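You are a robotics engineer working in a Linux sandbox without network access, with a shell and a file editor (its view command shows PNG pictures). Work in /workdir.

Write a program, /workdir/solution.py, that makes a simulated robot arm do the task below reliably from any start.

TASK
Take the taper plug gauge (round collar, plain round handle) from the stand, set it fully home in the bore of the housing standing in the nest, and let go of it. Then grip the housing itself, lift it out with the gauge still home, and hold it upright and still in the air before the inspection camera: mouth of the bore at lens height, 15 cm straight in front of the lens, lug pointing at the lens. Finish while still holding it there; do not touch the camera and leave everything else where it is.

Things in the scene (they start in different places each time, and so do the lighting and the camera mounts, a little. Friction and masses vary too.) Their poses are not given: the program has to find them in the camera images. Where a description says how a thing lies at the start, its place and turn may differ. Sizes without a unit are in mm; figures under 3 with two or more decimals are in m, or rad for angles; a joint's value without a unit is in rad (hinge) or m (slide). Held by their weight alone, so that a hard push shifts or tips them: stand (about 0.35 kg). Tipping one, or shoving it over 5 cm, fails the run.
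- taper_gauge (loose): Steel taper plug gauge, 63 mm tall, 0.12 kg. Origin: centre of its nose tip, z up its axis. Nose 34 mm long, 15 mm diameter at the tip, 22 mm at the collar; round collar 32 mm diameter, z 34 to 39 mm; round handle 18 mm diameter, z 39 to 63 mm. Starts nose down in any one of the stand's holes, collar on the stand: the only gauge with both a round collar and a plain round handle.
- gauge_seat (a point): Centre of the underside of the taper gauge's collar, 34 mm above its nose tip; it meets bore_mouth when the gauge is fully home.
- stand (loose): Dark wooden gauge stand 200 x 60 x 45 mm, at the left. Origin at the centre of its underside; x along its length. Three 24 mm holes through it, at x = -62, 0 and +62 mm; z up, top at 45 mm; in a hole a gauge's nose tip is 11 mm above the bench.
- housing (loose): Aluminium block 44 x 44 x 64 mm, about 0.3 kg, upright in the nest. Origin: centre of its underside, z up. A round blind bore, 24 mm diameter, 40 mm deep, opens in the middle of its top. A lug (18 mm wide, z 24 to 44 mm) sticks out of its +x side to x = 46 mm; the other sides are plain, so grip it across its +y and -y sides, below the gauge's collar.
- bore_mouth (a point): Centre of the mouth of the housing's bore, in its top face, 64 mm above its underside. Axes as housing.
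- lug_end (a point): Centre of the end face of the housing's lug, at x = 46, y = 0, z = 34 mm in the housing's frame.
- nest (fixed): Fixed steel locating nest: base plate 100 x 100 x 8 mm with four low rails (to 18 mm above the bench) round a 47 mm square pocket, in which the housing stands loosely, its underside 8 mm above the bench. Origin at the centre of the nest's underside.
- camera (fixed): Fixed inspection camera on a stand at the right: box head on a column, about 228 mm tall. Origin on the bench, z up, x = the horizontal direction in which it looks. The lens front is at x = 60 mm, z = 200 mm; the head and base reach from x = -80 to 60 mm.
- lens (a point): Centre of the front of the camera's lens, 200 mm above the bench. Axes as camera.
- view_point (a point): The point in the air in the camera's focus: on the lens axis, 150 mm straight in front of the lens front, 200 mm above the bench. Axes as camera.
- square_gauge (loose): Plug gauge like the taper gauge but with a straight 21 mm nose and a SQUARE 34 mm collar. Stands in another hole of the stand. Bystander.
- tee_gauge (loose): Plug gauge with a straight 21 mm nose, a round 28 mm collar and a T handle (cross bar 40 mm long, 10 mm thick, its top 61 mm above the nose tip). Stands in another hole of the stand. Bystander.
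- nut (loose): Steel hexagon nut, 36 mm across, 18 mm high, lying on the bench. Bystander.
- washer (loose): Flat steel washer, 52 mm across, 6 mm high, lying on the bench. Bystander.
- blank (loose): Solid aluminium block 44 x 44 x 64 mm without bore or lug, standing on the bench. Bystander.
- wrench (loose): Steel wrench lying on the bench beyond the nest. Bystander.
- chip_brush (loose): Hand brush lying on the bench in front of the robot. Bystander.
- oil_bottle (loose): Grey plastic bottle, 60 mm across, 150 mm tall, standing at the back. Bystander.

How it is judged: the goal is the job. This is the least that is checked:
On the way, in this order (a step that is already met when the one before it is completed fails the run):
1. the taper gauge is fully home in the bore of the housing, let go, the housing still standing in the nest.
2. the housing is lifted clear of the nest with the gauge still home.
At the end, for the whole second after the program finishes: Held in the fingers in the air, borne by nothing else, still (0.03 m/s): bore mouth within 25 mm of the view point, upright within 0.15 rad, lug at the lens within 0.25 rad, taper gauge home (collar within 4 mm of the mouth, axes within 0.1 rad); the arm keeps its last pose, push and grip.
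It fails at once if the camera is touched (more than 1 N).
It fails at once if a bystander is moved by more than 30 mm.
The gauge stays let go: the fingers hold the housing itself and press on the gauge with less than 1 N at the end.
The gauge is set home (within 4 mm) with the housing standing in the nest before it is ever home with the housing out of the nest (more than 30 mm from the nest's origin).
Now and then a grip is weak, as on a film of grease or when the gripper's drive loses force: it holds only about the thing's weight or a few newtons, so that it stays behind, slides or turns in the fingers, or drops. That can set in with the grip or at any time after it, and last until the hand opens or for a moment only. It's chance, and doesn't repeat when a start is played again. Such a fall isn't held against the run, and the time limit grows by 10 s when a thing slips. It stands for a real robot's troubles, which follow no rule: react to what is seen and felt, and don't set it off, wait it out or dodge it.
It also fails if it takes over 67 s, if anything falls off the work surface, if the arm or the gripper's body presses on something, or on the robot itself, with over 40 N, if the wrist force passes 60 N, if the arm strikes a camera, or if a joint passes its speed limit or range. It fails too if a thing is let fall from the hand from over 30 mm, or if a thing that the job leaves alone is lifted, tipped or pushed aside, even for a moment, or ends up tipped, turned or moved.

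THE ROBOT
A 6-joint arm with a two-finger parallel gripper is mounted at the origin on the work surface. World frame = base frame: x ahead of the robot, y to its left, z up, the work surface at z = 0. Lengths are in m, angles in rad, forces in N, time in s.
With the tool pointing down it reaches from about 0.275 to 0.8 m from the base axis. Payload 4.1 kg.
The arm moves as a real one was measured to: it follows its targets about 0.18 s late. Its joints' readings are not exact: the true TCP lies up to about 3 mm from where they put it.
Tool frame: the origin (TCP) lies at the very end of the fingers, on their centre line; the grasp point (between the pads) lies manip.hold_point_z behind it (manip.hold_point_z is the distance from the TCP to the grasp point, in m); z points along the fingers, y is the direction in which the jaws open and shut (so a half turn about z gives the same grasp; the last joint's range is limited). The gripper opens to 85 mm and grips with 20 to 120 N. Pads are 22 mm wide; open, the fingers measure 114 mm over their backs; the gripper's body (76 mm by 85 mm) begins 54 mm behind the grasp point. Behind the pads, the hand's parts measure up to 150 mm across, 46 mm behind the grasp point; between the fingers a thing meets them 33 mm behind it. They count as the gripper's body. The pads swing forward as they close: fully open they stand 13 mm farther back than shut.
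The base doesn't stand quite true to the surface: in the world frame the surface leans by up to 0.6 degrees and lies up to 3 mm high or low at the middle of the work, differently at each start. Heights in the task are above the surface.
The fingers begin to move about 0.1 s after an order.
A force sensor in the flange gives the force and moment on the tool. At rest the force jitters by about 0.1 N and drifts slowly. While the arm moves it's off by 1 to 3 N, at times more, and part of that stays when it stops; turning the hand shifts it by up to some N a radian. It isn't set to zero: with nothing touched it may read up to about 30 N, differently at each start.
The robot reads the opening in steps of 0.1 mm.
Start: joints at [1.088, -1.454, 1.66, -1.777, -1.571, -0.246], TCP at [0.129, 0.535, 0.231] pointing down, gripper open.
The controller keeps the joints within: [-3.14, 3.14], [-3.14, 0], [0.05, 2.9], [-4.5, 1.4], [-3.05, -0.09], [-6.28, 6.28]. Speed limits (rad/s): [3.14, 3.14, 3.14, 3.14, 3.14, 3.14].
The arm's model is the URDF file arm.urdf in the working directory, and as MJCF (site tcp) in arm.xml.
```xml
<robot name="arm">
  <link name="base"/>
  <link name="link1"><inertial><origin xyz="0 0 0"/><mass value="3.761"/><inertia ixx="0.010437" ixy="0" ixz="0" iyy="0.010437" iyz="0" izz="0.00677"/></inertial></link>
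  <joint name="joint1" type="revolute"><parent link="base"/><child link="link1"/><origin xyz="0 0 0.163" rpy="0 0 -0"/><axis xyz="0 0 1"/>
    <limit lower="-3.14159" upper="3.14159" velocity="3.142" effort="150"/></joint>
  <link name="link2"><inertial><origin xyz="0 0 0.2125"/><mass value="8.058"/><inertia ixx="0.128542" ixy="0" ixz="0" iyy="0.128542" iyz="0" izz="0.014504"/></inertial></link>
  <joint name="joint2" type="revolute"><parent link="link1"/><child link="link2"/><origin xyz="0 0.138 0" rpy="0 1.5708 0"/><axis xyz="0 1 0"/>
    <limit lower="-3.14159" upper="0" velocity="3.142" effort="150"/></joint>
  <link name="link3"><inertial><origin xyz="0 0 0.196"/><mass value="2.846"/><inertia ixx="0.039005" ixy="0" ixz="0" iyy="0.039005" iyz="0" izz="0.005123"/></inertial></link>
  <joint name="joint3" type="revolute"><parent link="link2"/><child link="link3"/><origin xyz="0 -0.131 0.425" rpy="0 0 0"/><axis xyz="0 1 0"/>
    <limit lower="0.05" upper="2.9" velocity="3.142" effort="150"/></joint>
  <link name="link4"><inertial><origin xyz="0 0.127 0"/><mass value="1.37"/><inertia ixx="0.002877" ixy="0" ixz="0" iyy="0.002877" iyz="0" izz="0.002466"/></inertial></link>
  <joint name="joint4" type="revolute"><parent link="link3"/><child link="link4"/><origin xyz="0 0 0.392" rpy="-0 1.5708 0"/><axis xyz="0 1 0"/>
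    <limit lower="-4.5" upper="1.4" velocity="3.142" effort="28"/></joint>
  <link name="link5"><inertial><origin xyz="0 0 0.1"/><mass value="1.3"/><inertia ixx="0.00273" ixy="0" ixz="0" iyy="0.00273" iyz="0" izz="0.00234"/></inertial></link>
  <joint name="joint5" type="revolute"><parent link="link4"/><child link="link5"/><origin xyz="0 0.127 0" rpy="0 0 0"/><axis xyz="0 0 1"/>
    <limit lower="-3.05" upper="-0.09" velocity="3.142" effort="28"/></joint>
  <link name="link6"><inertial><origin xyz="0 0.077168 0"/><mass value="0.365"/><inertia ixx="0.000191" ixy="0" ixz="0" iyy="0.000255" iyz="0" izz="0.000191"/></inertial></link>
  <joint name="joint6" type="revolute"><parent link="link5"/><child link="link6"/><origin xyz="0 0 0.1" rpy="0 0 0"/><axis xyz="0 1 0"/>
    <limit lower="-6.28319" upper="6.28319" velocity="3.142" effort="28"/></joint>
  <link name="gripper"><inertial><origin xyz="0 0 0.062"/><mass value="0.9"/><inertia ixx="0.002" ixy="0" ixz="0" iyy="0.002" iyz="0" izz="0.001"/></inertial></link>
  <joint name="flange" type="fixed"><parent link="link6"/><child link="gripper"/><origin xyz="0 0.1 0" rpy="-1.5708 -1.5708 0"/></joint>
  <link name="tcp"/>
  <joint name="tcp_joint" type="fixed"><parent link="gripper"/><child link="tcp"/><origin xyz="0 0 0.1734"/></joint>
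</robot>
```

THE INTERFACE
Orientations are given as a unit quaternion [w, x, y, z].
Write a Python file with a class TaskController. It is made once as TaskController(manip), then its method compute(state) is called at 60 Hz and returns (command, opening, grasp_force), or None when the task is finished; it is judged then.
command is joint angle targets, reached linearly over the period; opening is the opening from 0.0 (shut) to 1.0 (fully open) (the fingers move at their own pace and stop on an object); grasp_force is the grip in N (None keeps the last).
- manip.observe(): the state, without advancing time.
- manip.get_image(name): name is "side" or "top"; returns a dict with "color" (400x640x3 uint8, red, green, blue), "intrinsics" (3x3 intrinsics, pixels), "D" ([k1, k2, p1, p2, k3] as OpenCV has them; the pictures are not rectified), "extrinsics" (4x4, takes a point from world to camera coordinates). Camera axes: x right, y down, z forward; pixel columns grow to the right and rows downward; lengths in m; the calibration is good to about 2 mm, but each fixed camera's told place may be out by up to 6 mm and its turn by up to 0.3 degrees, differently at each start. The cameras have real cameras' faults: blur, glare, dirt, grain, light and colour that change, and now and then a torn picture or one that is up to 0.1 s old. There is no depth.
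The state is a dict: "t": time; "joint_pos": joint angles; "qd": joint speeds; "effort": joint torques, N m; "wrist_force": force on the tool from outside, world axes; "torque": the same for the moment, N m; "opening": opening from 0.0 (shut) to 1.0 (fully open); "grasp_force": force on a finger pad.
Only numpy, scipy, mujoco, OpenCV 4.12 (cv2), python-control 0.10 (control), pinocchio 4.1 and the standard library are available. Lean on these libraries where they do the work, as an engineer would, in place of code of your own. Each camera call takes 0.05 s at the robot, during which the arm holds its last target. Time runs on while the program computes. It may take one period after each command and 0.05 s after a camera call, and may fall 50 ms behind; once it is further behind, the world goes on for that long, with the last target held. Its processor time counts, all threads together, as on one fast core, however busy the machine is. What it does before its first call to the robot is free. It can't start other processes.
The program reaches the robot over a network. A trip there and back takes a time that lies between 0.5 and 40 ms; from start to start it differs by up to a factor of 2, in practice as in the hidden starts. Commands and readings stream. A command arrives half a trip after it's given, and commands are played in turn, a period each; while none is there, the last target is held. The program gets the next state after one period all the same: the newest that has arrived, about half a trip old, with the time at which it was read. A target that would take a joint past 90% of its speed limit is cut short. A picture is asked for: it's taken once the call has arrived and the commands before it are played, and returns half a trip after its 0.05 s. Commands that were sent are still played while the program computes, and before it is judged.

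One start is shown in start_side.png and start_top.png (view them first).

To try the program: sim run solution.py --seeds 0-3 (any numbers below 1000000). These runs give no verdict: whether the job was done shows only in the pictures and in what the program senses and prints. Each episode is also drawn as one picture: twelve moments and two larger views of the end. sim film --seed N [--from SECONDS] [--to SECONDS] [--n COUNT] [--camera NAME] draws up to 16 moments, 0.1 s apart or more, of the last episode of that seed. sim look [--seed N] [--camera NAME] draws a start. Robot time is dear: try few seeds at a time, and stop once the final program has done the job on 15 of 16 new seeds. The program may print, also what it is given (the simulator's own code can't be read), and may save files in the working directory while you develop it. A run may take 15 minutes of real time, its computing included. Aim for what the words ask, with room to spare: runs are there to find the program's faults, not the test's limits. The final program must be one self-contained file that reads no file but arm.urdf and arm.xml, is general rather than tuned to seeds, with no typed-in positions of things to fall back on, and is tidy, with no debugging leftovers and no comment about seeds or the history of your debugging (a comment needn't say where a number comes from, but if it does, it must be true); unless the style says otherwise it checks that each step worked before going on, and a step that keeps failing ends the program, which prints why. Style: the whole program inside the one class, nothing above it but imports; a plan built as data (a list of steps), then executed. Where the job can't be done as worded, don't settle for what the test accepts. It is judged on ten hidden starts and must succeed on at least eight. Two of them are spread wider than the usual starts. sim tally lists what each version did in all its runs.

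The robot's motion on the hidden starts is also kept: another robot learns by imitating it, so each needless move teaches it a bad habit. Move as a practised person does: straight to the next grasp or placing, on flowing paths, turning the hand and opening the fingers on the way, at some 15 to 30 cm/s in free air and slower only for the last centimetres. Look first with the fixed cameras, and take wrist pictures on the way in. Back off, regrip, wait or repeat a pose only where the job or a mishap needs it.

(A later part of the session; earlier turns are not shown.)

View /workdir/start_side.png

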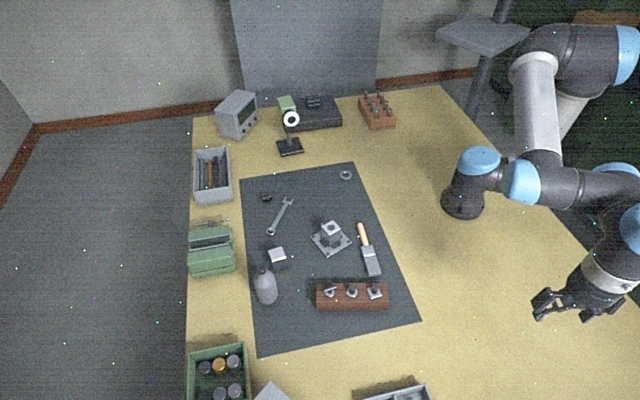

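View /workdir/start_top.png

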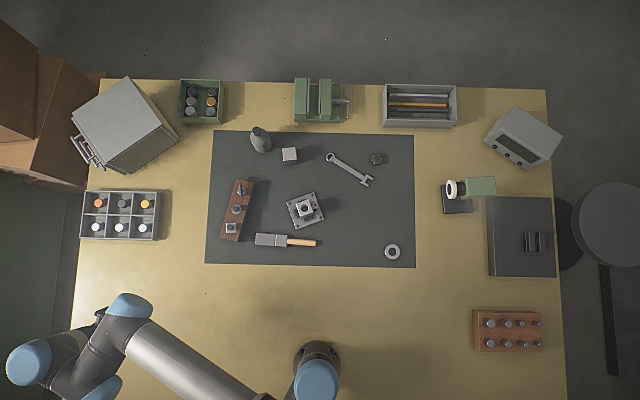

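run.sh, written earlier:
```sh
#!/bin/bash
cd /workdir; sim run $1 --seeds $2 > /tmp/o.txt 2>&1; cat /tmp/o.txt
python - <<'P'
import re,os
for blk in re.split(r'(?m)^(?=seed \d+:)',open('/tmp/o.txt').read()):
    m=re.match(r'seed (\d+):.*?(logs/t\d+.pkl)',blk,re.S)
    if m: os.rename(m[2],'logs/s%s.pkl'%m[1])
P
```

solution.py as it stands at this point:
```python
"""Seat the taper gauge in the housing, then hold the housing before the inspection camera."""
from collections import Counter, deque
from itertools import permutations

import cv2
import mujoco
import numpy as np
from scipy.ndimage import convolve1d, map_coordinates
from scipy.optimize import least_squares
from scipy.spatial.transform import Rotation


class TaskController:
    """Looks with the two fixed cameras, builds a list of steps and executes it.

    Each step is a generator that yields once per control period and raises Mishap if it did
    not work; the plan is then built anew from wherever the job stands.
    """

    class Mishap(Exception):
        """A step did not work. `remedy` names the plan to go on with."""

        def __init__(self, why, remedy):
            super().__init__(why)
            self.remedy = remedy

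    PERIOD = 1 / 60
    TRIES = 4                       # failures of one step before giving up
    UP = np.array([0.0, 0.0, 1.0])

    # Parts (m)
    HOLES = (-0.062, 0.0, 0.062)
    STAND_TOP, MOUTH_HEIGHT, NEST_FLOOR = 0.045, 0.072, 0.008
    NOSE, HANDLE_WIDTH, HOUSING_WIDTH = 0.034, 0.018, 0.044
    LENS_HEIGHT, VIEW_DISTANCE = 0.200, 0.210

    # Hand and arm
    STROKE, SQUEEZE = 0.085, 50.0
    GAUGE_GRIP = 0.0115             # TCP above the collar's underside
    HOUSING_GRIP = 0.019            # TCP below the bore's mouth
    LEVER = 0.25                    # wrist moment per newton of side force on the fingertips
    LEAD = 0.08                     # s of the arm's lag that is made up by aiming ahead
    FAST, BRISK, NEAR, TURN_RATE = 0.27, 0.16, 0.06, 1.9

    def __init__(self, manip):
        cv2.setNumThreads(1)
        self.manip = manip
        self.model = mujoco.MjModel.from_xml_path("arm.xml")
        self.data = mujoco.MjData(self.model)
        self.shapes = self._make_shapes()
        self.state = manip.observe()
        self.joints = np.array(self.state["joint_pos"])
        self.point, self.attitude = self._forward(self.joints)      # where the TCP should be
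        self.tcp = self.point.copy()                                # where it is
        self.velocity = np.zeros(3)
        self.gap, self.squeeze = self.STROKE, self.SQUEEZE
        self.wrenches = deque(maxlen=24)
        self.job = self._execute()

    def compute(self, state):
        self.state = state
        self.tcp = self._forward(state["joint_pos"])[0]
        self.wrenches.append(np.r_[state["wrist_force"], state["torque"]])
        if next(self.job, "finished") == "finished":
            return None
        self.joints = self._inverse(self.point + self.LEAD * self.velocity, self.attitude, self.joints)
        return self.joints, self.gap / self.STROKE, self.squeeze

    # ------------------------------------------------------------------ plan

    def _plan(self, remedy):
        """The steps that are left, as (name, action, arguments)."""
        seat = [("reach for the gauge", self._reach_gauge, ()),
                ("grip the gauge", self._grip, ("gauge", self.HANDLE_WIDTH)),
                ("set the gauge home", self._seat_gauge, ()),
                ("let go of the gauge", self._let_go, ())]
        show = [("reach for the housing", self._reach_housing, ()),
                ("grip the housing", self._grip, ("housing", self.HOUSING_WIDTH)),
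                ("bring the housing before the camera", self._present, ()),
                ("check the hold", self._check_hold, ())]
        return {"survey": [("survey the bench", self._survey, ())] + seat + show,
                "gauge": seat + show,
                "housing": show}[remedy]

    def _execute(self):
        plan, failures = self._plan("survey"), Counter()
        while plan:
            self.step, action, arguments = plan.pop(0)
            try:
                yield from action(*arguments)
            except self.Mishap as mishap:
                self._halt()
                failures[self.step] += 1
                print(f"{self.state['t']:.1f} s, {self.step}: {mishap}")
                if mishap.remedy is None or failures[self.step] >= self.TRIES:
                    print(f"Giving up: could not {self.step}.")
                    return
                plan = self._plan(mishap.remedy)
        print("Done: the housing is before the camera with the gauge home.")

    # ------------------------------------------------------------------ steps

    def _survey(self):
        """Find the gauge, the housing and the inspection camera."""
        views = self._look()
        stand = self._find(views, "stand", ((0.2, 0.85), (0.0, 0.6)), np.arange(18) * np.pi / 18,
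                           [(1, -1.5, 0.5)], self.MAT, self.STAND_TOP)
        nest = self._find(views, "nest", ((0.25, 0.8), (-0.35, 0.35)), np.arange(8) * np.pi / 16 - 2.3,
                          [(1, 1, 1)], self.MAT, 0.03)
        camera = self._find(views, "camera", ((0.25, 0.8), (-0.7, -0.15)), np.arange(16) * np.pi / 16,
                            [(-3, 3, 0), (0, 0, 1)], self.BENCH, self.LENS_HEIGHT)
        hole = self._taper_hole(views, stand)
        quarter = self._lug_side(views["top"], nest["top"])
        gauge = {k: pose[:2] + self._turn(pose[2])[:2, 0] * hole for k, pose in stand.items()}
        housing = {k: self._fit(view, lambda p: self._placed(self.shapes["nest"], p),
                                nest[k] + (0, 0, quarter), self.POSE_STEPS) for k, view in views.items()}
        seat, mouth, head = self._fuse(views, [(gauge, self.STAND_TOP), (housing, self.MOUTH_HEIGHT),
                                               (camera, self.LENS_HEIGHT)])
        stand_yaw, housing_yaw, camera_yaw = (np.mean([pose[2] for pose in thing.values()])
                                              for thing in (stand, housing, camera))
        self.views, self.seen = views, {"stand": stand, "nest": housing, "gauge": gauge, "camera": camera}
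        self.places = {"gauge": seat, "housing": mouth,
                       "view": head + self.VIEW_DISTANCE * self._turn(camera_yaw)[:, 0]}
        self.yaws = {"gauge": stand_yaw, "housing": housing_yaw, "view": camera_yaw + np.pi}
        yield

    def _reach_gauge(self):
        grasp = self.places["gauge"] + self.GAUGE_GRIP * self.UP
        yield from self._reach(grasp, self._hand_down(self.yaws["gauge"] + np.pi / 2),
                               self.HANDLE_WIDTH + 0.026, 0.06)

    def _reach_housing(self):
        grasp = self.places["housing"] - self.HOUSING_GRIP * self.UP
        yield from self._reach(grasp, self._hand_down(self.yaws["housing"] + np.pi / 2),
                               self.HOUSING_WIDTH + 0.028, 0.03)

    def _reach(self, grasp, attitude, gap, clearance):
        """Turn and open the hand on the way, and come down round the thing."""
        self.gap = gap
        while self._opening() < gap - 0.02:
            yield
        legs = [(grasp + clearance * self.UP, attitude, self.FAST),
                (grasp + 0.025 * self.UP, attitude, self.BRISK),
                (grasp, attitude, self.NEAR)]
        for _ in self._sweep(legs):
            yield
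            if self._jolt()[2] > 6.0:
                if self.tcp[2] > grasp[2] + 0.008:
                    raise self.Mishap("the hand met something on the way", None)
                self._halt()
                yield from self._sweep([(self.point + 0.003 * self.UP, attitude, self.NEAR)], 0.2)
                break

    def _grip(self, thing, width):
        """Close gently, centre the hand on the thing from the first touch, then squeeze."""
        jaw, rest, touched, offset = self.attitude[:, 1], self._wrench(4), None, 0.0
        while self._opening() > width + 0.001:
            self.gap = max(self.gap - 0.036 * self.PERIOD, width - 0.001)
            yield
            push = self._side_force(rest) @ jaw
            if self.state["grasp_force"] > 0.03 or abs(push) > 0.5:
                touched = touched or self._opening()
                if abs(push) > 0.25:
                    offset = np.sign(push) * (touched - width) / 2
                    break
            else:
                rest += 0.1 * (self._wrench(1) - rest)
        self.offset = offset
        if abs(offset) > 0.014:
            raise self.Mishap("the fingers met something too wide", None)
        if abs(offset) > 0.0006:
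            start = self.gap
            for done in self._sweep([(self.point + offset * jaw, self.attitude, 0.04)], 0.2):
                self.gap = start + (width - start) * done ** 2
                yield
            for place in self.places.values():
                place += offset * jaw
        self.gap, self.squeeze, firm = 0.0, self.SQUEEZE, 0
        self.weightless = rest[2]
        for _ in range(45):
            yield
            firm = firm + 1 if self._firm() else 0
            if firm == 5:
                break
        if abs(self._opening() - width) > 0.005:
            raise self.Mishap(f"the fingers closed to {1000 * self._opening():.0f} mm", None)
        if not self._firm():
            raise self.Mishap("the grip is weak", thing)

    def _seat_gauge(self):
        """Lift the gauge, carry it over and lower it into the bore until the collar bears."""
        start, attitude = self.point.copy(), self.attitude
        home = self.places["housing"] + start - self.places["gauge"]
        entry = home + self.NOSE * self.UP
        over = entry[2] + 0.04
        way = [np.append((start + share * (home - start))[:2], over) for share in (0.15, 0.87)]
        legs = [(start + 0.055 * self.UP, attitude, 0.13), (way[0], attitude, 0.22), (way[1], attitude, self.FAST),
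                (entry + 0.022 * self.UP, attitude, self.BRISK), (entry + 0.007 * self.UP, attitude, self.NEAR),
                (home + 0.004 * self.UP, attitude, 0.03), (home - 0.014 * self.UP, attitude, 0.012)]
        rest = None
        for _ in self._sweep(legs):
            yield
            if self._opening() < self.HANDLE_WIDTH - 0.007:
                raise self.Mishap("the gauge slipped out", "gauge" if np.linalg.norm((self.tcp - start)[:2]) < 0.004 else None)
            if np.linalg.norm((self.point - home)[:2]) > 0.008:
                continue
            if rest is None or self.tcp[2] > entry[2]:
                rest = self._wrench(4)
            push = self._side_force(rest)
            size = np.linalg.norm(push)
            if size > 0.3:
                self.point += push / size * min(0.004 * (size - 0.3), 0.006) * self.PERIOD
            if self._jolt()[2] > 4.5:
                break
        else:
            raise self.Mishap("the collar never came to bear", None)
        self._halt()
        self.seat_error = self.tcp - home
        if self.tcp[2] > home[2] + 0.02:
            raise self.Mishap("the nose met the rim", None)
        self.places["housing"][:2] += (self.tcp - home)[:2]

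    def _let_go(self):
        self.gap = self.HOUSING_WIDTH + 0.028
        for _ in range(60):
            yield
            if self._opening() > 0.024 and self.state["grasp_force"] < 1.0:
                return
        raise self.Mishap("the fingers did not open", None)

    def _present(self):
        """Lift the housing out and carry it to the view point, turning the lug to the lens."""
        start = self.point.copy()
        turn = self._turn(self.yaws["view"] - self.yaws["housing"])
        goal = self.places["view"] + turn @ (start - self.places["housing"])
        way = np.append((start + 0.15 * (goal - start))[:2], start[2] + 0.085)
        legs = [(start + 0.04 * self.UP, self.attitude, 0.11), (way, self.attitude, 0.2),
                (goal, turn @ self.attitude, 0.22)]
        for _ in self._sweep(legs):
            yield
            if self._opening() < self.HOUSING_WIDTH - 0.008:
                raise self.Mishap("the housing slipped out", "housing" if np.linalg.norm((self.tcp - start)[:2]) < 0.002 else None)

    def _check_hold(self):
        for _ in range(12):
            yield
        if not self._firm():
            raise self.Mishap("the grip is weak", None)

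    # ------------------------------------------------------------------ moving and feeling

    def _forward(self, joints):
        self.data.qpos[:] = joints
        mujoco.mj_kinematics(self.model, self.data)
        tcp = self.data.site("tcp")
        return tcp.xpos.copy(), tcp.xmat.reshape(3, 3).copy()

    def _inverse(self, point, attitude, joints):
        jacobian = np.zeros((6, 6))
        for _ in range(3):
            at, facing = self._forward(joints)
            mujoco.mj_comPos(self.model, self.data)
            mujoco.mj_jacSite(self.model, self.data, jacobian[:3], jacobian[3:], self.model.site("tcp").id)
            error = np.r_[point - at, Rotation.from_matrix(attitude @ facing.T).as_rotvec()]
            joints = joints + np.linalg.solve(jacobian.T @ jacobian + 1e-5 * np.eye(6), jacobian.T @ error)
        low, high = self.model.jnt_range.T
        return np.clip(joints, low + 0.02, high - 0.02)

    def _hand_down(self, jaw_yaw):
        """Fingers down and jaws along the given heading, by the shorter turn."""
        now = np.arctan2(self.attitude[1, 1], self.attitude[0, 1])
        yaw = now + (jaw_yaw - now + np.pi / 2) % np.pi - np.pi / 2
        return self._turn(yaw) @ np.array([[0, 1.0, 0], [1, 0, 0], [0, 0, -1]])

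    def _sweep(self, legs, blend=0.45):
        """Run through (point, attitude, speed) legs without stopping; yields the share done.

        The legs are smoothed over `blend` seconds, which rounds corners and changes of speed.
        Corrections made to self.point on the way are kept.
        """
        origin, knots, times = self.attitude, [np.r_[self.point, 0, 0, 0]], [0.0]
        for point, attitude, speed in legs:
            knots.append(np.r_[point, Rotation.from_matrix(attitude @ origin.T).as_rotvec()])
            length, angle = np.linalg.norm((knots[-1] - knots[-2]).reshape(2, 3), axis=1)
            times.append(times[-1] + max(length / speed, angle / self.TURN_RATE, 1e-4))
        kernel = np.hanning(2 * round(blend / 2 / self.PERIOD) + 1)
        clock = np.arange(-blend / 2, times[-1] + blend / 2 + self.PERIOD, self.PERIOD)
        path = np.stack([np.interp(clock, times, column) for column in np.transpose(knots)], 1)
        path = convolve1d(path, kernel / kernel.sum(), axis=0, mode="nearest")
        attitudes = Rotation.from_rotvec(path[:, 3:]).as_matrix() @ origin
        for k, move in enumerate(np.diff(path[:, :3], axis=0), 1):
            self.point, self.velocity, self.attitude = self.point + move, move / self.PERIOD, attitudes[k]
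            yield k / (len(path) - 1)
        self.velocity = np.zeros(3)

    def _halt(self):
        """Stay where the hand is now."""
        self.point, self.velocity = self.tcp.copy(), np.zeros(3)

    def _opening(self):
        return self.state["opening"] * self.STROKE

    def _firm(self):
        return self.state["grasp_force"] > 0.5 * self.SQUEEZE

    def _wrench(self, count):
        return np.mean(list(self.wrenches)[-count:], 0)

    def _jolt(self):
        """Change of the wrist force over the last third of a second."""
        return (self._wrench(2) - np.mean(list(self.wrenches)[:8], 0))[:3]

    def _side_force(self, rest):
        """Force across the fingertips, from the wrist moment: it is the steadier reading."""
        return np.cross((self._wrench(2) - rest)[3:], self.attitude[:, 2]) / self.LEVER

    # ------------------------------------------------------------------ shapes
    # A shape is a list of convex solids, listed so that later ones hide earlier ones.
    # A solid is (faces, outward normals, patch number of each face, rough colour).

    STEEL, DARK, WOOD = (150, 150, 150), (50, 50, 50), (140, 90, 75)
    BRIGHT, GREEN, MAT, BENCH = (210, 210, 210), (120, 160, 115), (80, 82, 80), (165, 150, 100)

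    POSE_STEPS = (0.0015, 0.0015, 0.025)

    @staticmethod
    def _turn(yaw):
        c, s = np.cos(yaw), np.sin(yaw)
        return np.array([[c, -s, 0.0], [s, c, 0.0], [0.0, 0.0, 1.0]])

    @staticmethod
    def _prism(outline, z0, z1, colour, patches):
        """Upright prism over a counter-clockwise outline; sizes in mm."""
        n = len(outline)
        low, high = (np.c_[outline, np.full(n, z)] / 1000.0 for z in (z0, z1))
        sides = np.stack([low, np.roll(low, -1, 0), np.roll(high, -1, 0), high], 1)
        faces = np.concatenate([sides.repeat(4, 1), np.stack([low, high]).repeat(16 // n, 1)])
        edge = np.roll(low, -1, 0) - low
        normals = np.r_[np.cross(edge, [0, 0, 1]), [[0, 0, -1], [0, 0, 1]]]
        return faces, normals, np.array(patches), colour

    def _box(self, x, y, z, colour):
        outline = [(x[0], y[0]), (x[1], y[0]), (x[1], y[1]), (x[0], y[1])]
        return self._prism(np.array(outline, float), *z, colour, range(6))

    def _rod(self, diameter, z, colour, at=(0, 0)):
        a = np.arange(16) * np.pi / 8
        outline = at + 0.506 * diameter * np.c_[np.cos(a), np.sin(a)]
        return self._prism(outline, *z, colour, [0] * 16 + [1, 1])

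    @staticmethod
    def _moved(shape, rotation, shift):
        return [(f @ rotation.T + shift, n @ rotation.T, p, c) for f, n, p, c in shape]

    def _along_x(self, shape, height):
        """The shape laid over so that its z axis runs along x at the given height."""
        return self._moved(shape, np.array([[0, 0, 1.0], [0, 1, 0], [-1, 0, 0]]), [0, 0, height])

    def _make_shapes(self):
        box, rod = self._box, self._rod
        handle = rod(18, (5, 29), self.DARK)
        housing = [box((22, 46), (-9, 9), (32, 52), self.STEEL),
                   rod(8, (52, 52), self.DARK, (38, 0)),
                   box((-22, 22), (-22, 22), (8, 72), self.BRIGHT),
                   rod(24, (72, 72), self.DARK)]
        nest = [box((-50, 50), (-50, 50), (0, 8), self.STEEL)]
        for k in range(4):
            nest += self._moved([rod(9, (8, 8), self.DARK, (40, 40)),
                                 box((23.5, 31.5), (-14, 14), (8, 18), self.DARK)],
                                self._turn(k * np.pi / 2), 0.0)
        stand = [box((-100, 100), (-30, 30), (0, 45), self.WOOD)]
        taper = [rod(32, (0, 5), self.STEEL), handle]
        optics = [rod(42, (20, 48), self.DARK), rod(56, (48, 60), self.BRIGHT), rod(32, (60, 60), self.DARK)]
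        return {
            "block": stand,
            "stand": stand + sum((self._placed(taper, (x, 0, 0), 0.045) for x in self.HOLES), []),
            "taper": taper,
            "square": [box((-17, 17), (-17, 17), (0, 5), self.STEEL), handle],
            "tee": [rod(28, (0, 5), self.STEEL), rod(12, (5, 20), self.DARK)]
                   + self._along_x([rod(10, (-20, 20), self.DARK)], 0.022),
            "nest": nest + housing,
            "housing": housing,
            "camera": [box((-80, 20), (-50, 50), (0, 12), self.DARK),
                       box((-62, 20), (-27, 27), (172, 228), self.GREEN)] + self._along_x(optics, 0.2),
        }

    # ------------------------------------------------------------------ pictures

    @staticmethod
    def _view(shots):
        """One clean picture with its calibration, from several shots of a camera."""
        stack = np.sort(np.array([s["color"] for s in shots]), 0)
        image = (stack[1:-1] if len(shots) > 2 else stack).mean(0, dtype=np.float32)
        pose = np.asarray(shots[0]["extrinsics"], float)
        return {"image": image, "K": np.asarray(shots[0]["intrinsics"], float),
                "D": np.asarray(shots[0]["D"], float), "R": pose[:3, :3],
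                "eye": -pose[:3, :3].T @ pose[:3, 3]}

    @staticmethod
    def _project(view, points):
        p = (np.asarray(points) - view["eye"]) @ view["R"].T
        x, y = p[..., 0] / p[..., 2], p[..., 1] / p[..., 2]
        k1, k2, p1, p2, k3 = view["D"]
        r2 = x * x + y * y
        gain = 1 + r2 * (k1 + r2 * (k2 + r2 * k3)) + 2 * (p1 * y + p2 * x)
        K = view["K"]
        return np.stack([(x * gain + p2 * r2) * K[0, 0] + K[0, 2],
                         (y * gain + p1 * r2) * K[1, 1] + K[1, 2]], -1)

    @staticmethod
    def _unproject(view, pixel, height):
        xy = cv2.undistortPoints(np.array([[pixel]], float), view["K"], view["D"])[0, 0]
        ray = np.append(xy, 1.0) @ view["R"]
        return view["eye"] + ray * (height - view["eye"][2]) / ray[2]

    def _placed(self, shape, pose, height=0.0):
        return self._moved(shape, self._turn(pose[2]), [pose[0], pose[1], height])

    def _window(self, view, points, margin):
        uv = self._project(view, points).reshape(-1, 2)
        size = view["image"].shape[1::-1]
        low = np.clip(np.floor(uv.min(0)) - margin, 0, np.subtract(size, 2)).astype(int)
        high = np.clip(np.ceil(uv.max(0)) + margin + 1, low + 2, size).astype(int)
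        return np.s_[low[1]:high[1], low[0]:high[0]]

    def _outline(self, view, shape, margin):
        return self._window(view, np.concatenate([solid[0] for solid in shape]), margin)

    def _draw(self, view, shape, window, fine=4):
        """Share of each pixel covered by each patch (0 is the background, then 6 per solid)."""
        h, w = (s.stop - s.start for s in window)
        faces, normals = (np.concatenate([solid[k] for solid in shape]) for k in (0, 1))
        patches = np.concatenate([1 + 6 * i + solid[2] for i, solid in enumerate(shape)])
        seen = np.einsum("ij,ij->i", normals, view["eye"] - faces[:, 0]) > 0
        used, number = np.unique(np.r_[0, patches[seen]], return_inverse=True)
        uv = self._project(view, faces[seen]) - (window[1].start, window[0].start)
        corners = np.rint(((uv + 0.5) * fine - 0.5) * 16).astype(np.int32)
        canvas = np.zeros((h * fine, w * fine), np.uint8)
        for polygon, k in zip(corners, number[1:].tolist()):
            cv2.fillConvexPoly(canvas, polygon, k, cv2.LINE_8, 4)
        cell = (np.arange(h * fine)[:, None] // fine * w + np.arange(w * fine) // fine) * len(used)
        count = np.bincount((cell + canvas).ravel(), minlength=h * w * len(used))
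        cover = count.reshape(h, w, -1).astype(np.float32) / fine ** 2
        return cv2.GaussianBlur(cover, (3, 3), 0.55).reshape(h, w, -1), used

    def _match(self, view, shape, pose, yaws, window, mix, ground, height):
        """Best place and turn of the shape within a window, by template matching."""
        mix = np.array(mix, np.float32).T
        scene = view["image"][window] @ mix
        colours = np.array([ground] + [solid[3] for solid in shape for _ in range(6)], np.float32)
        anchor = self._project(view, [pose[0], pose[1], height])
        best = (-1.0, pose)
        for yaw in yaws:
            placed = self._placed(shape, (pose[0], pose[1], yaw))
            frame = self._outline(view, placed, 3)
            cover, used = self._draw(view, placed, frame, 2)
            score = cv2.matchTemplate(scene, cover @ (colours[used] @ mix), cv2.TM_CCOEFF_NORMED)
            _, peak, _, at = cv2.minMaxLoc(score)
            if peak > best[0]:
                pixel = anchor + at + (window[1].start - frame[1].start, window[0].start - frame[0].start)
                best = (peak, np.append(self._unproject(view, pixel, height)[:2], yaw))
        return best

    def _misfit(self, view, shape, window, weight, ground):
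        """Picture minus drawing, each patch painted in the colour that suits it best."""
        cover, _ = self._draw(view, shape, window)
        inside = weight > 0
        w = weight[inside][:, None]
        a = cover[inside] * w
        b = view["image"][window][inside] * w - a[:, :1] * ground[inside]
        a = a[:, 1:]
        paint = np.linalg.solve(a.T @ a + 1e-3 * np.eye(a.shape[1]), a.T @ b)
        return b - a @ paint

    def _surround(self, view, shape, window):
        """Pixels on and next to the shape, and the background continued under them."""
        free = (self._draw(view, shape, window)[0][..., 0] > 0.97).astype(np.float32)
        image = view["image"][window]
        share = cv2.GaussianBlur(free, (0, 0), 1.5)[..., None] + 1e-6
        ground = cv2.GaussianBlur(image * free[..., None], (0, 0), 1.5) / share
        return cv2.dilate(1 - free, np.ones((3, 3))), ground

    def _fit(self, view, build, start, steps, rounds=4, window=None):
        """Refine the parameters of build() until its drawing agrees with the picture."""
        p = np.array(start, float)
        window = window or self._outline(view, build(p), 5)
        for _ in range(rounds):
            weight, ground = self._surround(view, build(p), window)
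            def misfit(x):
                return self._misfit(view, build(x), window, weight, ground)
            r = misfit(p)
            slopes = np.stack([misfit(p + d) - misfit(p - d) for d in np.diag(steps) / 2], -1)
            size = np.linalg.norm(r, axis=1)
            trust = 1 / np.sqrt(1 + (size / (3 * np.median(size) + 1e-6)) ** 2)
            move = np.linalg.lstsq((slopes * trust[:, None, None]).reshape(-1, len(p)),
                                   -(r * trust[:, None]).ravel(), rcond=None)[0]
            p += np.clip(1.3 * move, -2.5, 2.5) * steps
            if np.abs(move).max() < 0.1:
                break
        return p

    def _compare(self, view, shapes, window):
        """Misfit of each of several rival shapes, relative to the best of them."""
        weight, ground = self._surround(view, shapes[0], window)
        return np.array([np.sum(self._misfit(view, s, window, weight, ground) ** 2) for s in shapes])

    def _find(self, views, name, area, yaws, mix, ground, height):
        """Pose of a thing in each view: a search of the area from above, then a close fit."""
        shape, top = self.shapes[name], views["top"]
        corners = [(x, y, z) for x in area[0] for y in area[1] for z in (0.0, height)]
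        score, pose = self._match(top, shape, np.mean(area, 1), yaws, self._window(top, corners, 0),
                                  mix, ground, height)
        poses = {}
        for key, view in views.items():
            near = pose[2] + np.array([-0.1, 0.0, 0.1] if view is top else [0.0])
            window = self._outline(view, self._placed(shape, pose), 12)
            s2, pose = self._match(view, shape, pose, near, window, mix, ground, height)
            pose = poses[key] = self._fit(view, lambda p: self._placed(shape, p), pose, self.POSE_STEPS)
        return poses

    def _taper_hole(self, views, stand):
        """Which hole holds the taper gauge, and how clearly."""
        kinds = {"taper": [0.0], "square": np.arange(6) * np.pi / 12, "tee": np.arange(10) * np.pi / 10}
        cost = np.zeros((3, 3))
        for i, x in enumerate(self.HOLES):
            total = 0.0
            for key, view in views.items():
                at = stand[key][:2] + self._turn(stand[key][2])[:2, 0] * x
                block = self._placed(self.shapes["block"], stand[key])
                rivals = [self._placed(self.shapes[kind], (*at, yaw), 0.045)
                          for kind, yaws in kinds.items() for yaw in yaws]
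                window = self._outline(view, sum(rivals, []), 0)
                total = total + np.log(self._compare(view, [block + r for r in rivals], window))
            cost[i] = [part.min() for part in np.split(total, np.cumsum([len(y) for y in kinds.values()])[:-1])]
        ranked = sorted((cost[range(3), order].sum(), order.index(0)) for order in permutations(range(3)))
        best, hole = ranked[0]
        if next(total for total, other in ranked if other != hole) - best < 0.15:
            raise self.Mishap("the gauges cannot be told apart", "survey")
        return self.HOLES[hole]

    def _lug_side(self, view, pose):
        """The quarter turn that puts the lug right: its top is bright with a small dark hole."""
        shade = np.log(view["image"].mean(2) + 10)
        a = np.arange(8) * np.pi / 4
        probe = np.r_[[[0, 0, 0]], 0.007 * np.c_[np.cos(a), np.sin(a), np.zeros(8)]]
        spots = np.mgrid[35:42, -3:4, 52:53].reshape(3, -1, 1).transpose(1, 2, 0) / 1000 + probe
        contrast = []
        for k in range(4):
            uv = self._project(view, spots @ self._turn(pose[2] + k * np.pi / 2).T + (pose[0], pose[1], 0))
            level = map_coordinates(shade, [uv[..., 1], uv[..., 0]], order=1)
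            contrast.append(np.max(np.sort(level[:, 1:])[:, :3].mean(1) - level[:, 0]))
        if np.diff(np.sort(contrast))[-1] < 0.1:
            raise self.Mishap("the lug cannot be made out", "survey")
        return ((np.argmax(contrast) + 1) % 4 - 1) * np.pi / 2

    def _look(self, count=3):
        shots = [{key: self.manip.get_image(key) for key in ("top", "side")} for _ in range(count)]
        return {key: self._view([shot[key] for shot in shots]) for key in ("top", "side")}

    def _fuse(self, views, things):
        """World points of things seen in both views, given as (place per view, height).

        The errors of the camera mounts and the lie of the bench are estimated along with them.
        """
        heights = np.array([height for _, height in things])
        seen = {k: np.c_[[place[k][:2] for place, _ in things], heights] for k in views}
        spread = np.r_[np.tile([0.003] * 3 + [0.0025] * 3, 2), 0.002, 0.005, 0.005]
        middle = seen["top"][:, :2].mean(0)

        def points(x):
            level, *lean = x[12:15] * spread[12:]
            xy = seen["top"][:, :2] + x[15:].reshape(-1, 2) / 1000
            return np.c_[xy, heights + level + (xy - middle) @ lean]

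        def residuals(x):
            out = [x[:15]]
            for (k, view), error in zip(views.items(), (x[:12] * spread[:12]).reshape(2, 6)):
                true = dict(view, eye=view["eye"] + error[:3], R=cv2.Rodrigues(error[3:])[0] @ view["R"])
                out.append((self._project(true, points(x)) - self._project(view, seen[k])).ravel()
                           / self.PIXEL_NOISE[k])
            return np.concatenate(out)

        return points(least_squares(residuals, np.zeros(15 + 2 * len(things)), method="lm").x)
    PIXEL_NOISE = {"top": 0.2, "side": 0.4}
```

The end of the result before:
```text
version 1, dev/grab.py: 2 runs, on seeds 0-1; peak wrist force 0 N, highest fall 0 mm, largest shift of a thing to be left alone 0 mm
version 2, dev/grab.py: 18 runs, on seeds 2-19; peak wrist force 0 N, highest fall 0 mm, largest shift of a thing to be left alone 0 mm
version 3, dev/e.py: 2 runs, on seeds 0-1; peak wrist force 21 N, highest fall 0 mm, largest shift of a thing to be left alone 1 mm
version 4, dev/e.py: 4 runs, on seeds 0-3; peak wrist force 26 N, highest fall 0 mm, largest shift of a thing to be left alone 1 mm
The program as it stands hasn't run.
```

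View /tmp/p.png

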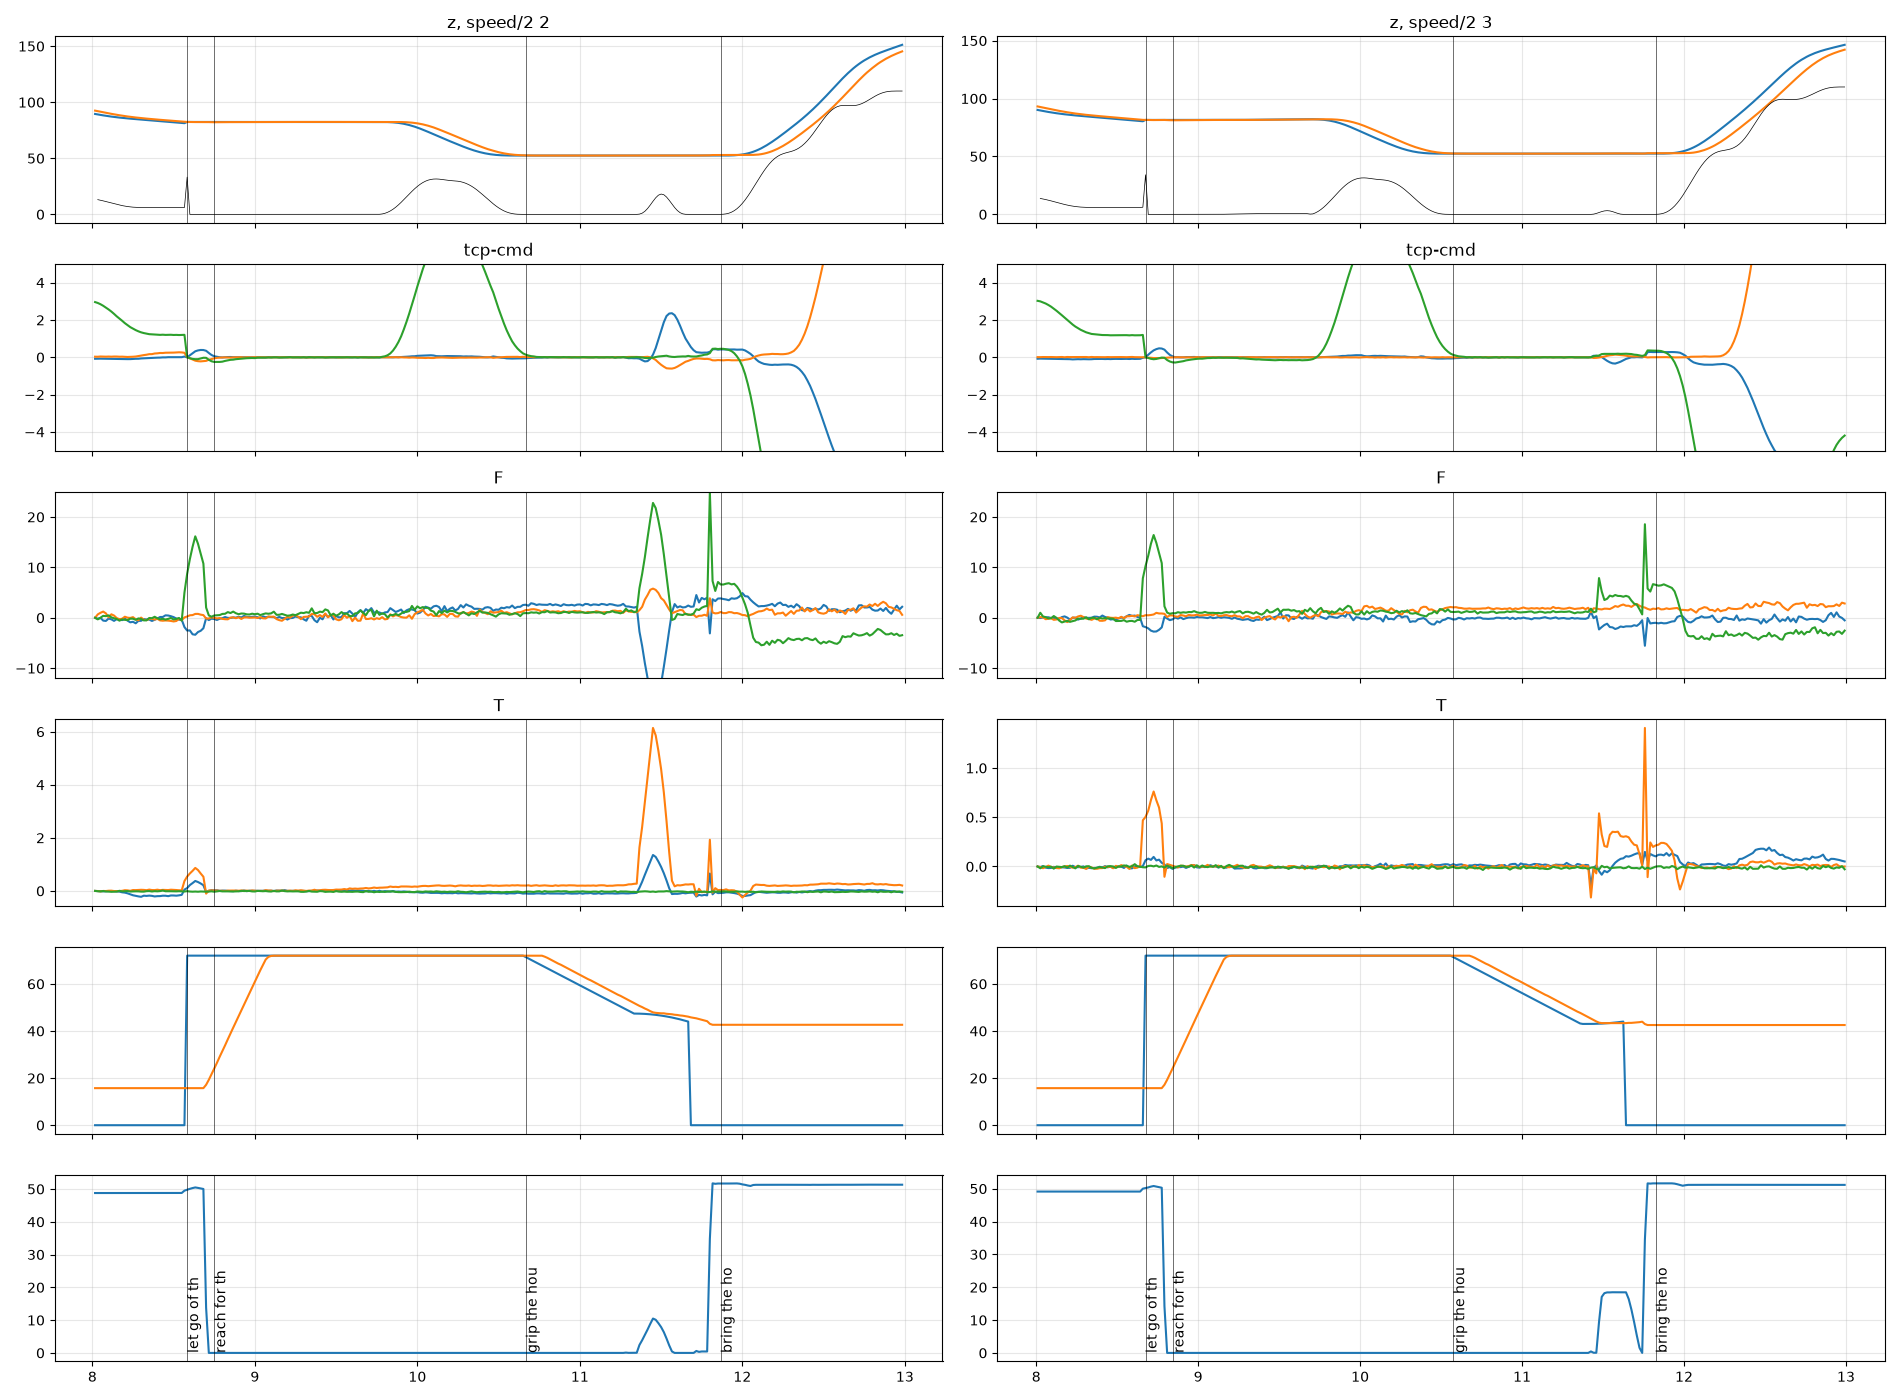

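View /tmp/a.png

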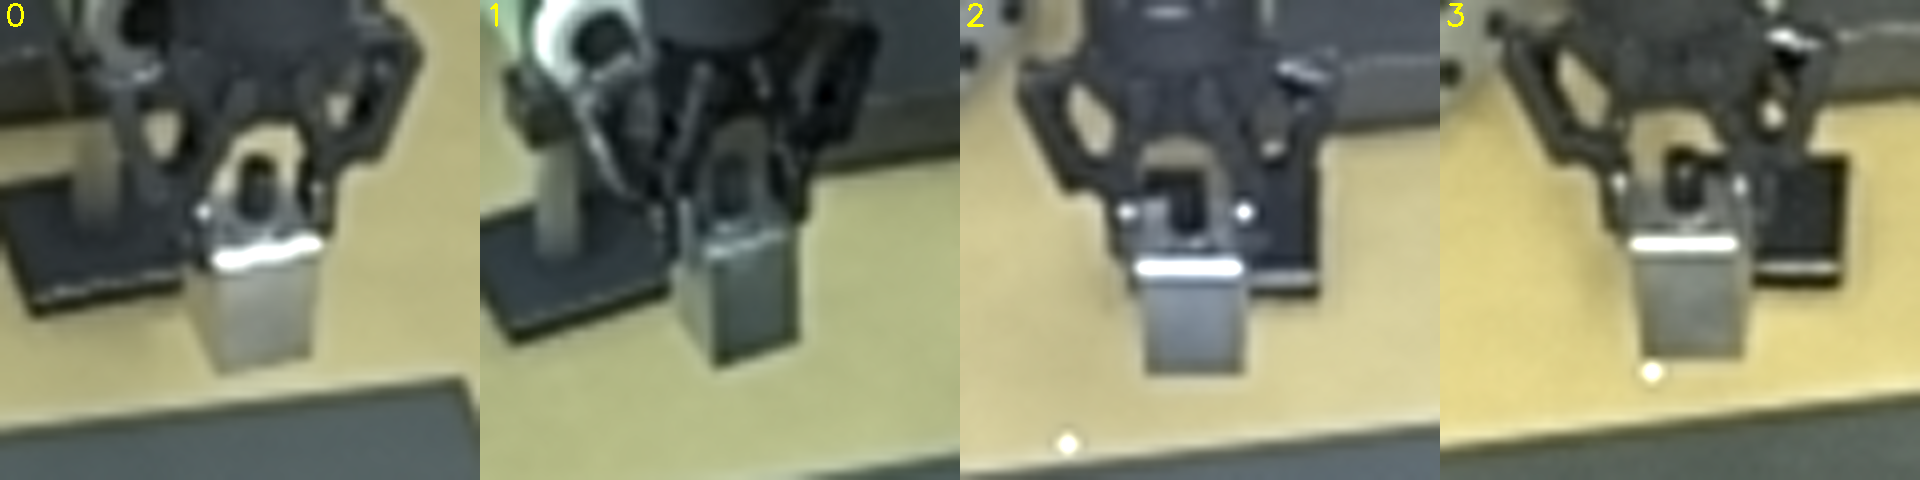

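```bash
cd /workdir; python - <<'E'
s=open('solution.py').read()
s=s.replace("HOUSING_GRIP = 0.019","HOUSING_GRIP = 0.022").replace("self.HOUSING_WIDTH + 0.028","self.HOUSING_WIDTH + 0.022")
s=s.replace("""        while self._opening() > width + 0.001:
            self.gap = max(self.gap - 0.036 * self.PERIOD, width - 0.001)""","""        self.squeeze = 20.0
        while self._opening() > width + 0.001:
            self.gap = max(self.gap - (0.036 if thing == "gauge" else 0.025) * self.PERIOD, width)""")
s=s.replace("self.attitude, 0.04)], 0.2)","self.attitude, 0.04)], 0.1)")
open('solution.py','w').write(s)
E
cat solution.py dev/tail.py > dev/e.py; dev/run.sh dev/e.py 4-15 | grep -v -e drawn -e logs/ -e printed | sed 's/(forces.*limit)//'
```

```text
seed 4: ran (14.64 s, 0.28 s of it while the program computed)
  peaks : {'wrist_N': 5.42, 'joint_speed': 0.39}
    places {'gauge': [0.5095, 0.3555, 0.0455], 'housing': [0.5648, 0.0119, 0.0718], 'view': [0.5711, -0.1974, 0.1989]} [ 2.94 -0.65  4.67]
      4.3 offset [-0. -0.  0.] open 15.8
      8.3 seat [ 0.5 -0.1  1.1]
      11.0 offset [ 0.8  1.  -0. ] open 42.8
    Done: the housing is before the camera with the gauge home.
seed 5: ran (15.52 s, 0.25 s of it while the program computed)
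  peaks : {'wrist_N': 10.85, 'joint_speed': 0.59}
    places {'gauge': [0.5482, 0.2976, 0.0461], 'housing': [0.4954, 0.1075, 0.0723], 'view': [0.5437, -0.2799, 0.1977]} [ 3.04 -1.29  4.91]
      4.5 offset [ 0.   0.2 -0. ] open 15.7
      8.1 seat [-0.  -0.  -0.4]
      11.1 offset [ 1.8  0.5 -0. ] open 42.7
    Done: the housing is before the camera with the gauge home.
seed 6: ran (15.73 s, 0.22 s of it while the program computed)
  peaks : {'wrist_N': 12.37, 'joint_speed': 0.6}
    places {'gauge': [0.5328, 0.2709, 0.0435], 'housing': [0.4205, -0.0566, 0.0719], 'view': [0.5848, -0.2867, 0.2012]} [-0.07 -1.44  4.57]
      4.5 offset [-0. -0. -0.] open 16.0
      8.6 seat [-0.1  0.  -0.5]
      11.8 offset [1.5 0.2 0. ] open 42.9
    Done: the housing is before the camera with the gauge home.
seed 7: ran (15.4 s, 0.35 s of it while the program computed)
  peaks : {'wrist_N': 12.69, 'joint_speed': 0.59}
    places {'gauge': [0.522, 0.3565, 0.0455], 'housing': [0.4576, -0.0306, 0.0717], 'view': [0.4627, -0.1752, 0.1991]} [ 3.01 -1.48  4.75]
      4.4 offset [-0. -0. -0.] open 16.0
      8.9 seat [-0.  -0.  -2.1]
      12.0 offset [ 1.5  0.1 -0. ] open 42.8
    Done: the housing is before the camera with the gauge home.
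seed 8: ran (15.17 s, 0.28 s of it while the program computed)
  peaks : {'wrist_N': 11.41, 'joint_speed': 0.55}
    places {'gauge': [0.5196, 0.3054, 0.0453], 'housing': [0.5132, 0.0913, 0.0723], 'view': [0.5001, -0.2711, 0.2006]} [ 0.14 -0.7   4.79]
      4.5 offset [-0.4  3.2  0. ] open 15.6
      8.1 seat [0.2 0.1 0.5]
      10.9 offset [1.7 2.  0. ] open 42.7
    Done: the housing is before the camera with the gauge home.
seed 9: ran (14.63 s, 0.28 s of it while the program computed)
  peaks : {'wrist_N': 13.28, 'joint_speed': 0.59}
    places {'gauge': [0.4186, 0.3302, 0.046], 'housing': [0.4728, 0.0391, 0.0718], 'view': [0.477, -0.1796, 0.198]} [ 0.14 -1.18  4.92]
      4.2 offset [ 0.3 -2.3  0. ] open 15.5
      7.9 seat [ 0.1 -0.3  2.2]
      11.0 offset [-3.1 -1.3 -0. ] open 42.7
    Done: the housing is before the camera with the gauge home.
seed 10: ran (14.97 s, 0.24 s of it while the program computed)
  peaks : {'wrist_N': 14.5, 'joint_speed': 0.56}
    places {'gauge': [0.519, 0.27, 0.0451], 'housing': [0.4409, -0.0147, 0.0717], 'view': [0.4679, -0.2483, 0.1991]} [ 2.97 -1.1   4.82]
      4.5 offset [-0.5 -2.6 -0. ] open 15.9
      8.4 seat [ 0.1 -0.1  0.4]
      11.2 offset [ 2.3  1.2 -0. ] open 42.8
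    Done: the housing is before the camera with the gauge home.
seed 11: ran (15.12 s, 0.36 s of it while the program computed)
  peaks : {'wrist_N': 11.73, 'joint_speed': 0.6}
    places {'gauge': [0.5177, 0.3195, 0.0441], 'housing': [0.509, -0.0749, 0.0717], 'view': [0.503, -0.1885, 0.2002]} [ 2.91 -1.9   4.58]
      4.5 offset [-0. -0.  0.] open 15.4
      8.7 seat [-0.  -0.   1.1]
      11.9 offset [ 1.8 -0.6 -0. ] open 42.6
    Done: the housing is before the camera with the gauge home.
seed 12: ran (14.18 s, 0.12 s of it while the program computed)
  peaks : {'wrist_N': 13.63, 'joint_speed': 0.55}
    places {'gauge': [0.4045, 0.4217, 0.0449], 'housing': [0.5257, -0.0746, 0.0723], 'view': [0.5483, -0.1463, 0.2005]} [ 2.98 -1.    4.69]
      3.8 offset [-0.6 -3.5 -0. ] open 15.6
      8.3 seat [-0.1 -0.4  3. ]
      11.1 offset [-0. -0. -0.] open 42.8
    Done: the housing is before the camera with the gauge home.
seed 13: ran (18.77 s, 0.33 s of it while the program computed)
  peaks : {'wrist_N': 12.35, 'joint_speed': 0.55}
    places {'gauge': [0.4804, 0.3543, 0.0464], 'housing': [0.5923, 0.0339, 0.0726], 'view': [0.5267, -0.2124, 0.1996]} [ 3.02 -0.99  4.56]
      4.3 offset [-0. -0.  0.] open 15.7
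    4.8 s, set the gauge home: the gauge slipped out
      7.3 offset [-0. -0.  0.] open 15.7
      12.1 seat [ 0.5 -0.7 -8.1]
      14.9 offset [ 1.3  0.8 -0. ] open 42.7
    Done: the housing is before the camera with the gauge home.
seed 14: ran (14.72 s, 0.27 s of it while the program computed)
  peaks : {'wrist_N': 9.94, 'joint_speed': 0.52}
    places {'gauge': [0.5386, 0.2919, 0.0452], 'housing': [0.5568, -0.0145, 0.0722], 'view': [0.5456, -0.2213, 0.2003]} [ 0.18 -0.55  4.52]
      4.5 offset [ 0.5 -2.9 -0. ] open 15.6
      8.4 seat [-0.  -0.   1.5]
      11.1 offset [-0. -0. -0.] open 42.7
    Done: the housing is before the camera with the gauge home.
seed 15: ran (14.82 s, 0.26 s of it while the program computed)
  peaks : {'wrist_N': 12.41, 'joint_speed': 0.58}
    places {'gauge': [0.4428, 0.404, 0.046], 'housing': [0.4986, 0.0267, 0.0719], 'view': [0.542, -0.1407, 0.1988]} [ 3.07 -1.2   4.72]
      4.1 offset [-0.1 -1.8  0. ] open 15.6
      8.4 seat [ 0.3 -0.5 -1.3]
      11.3 offset [ 3.   1.2 -0. ] open 42.6
    Done: the housing is before the camera with the gauge home.
12 run
```

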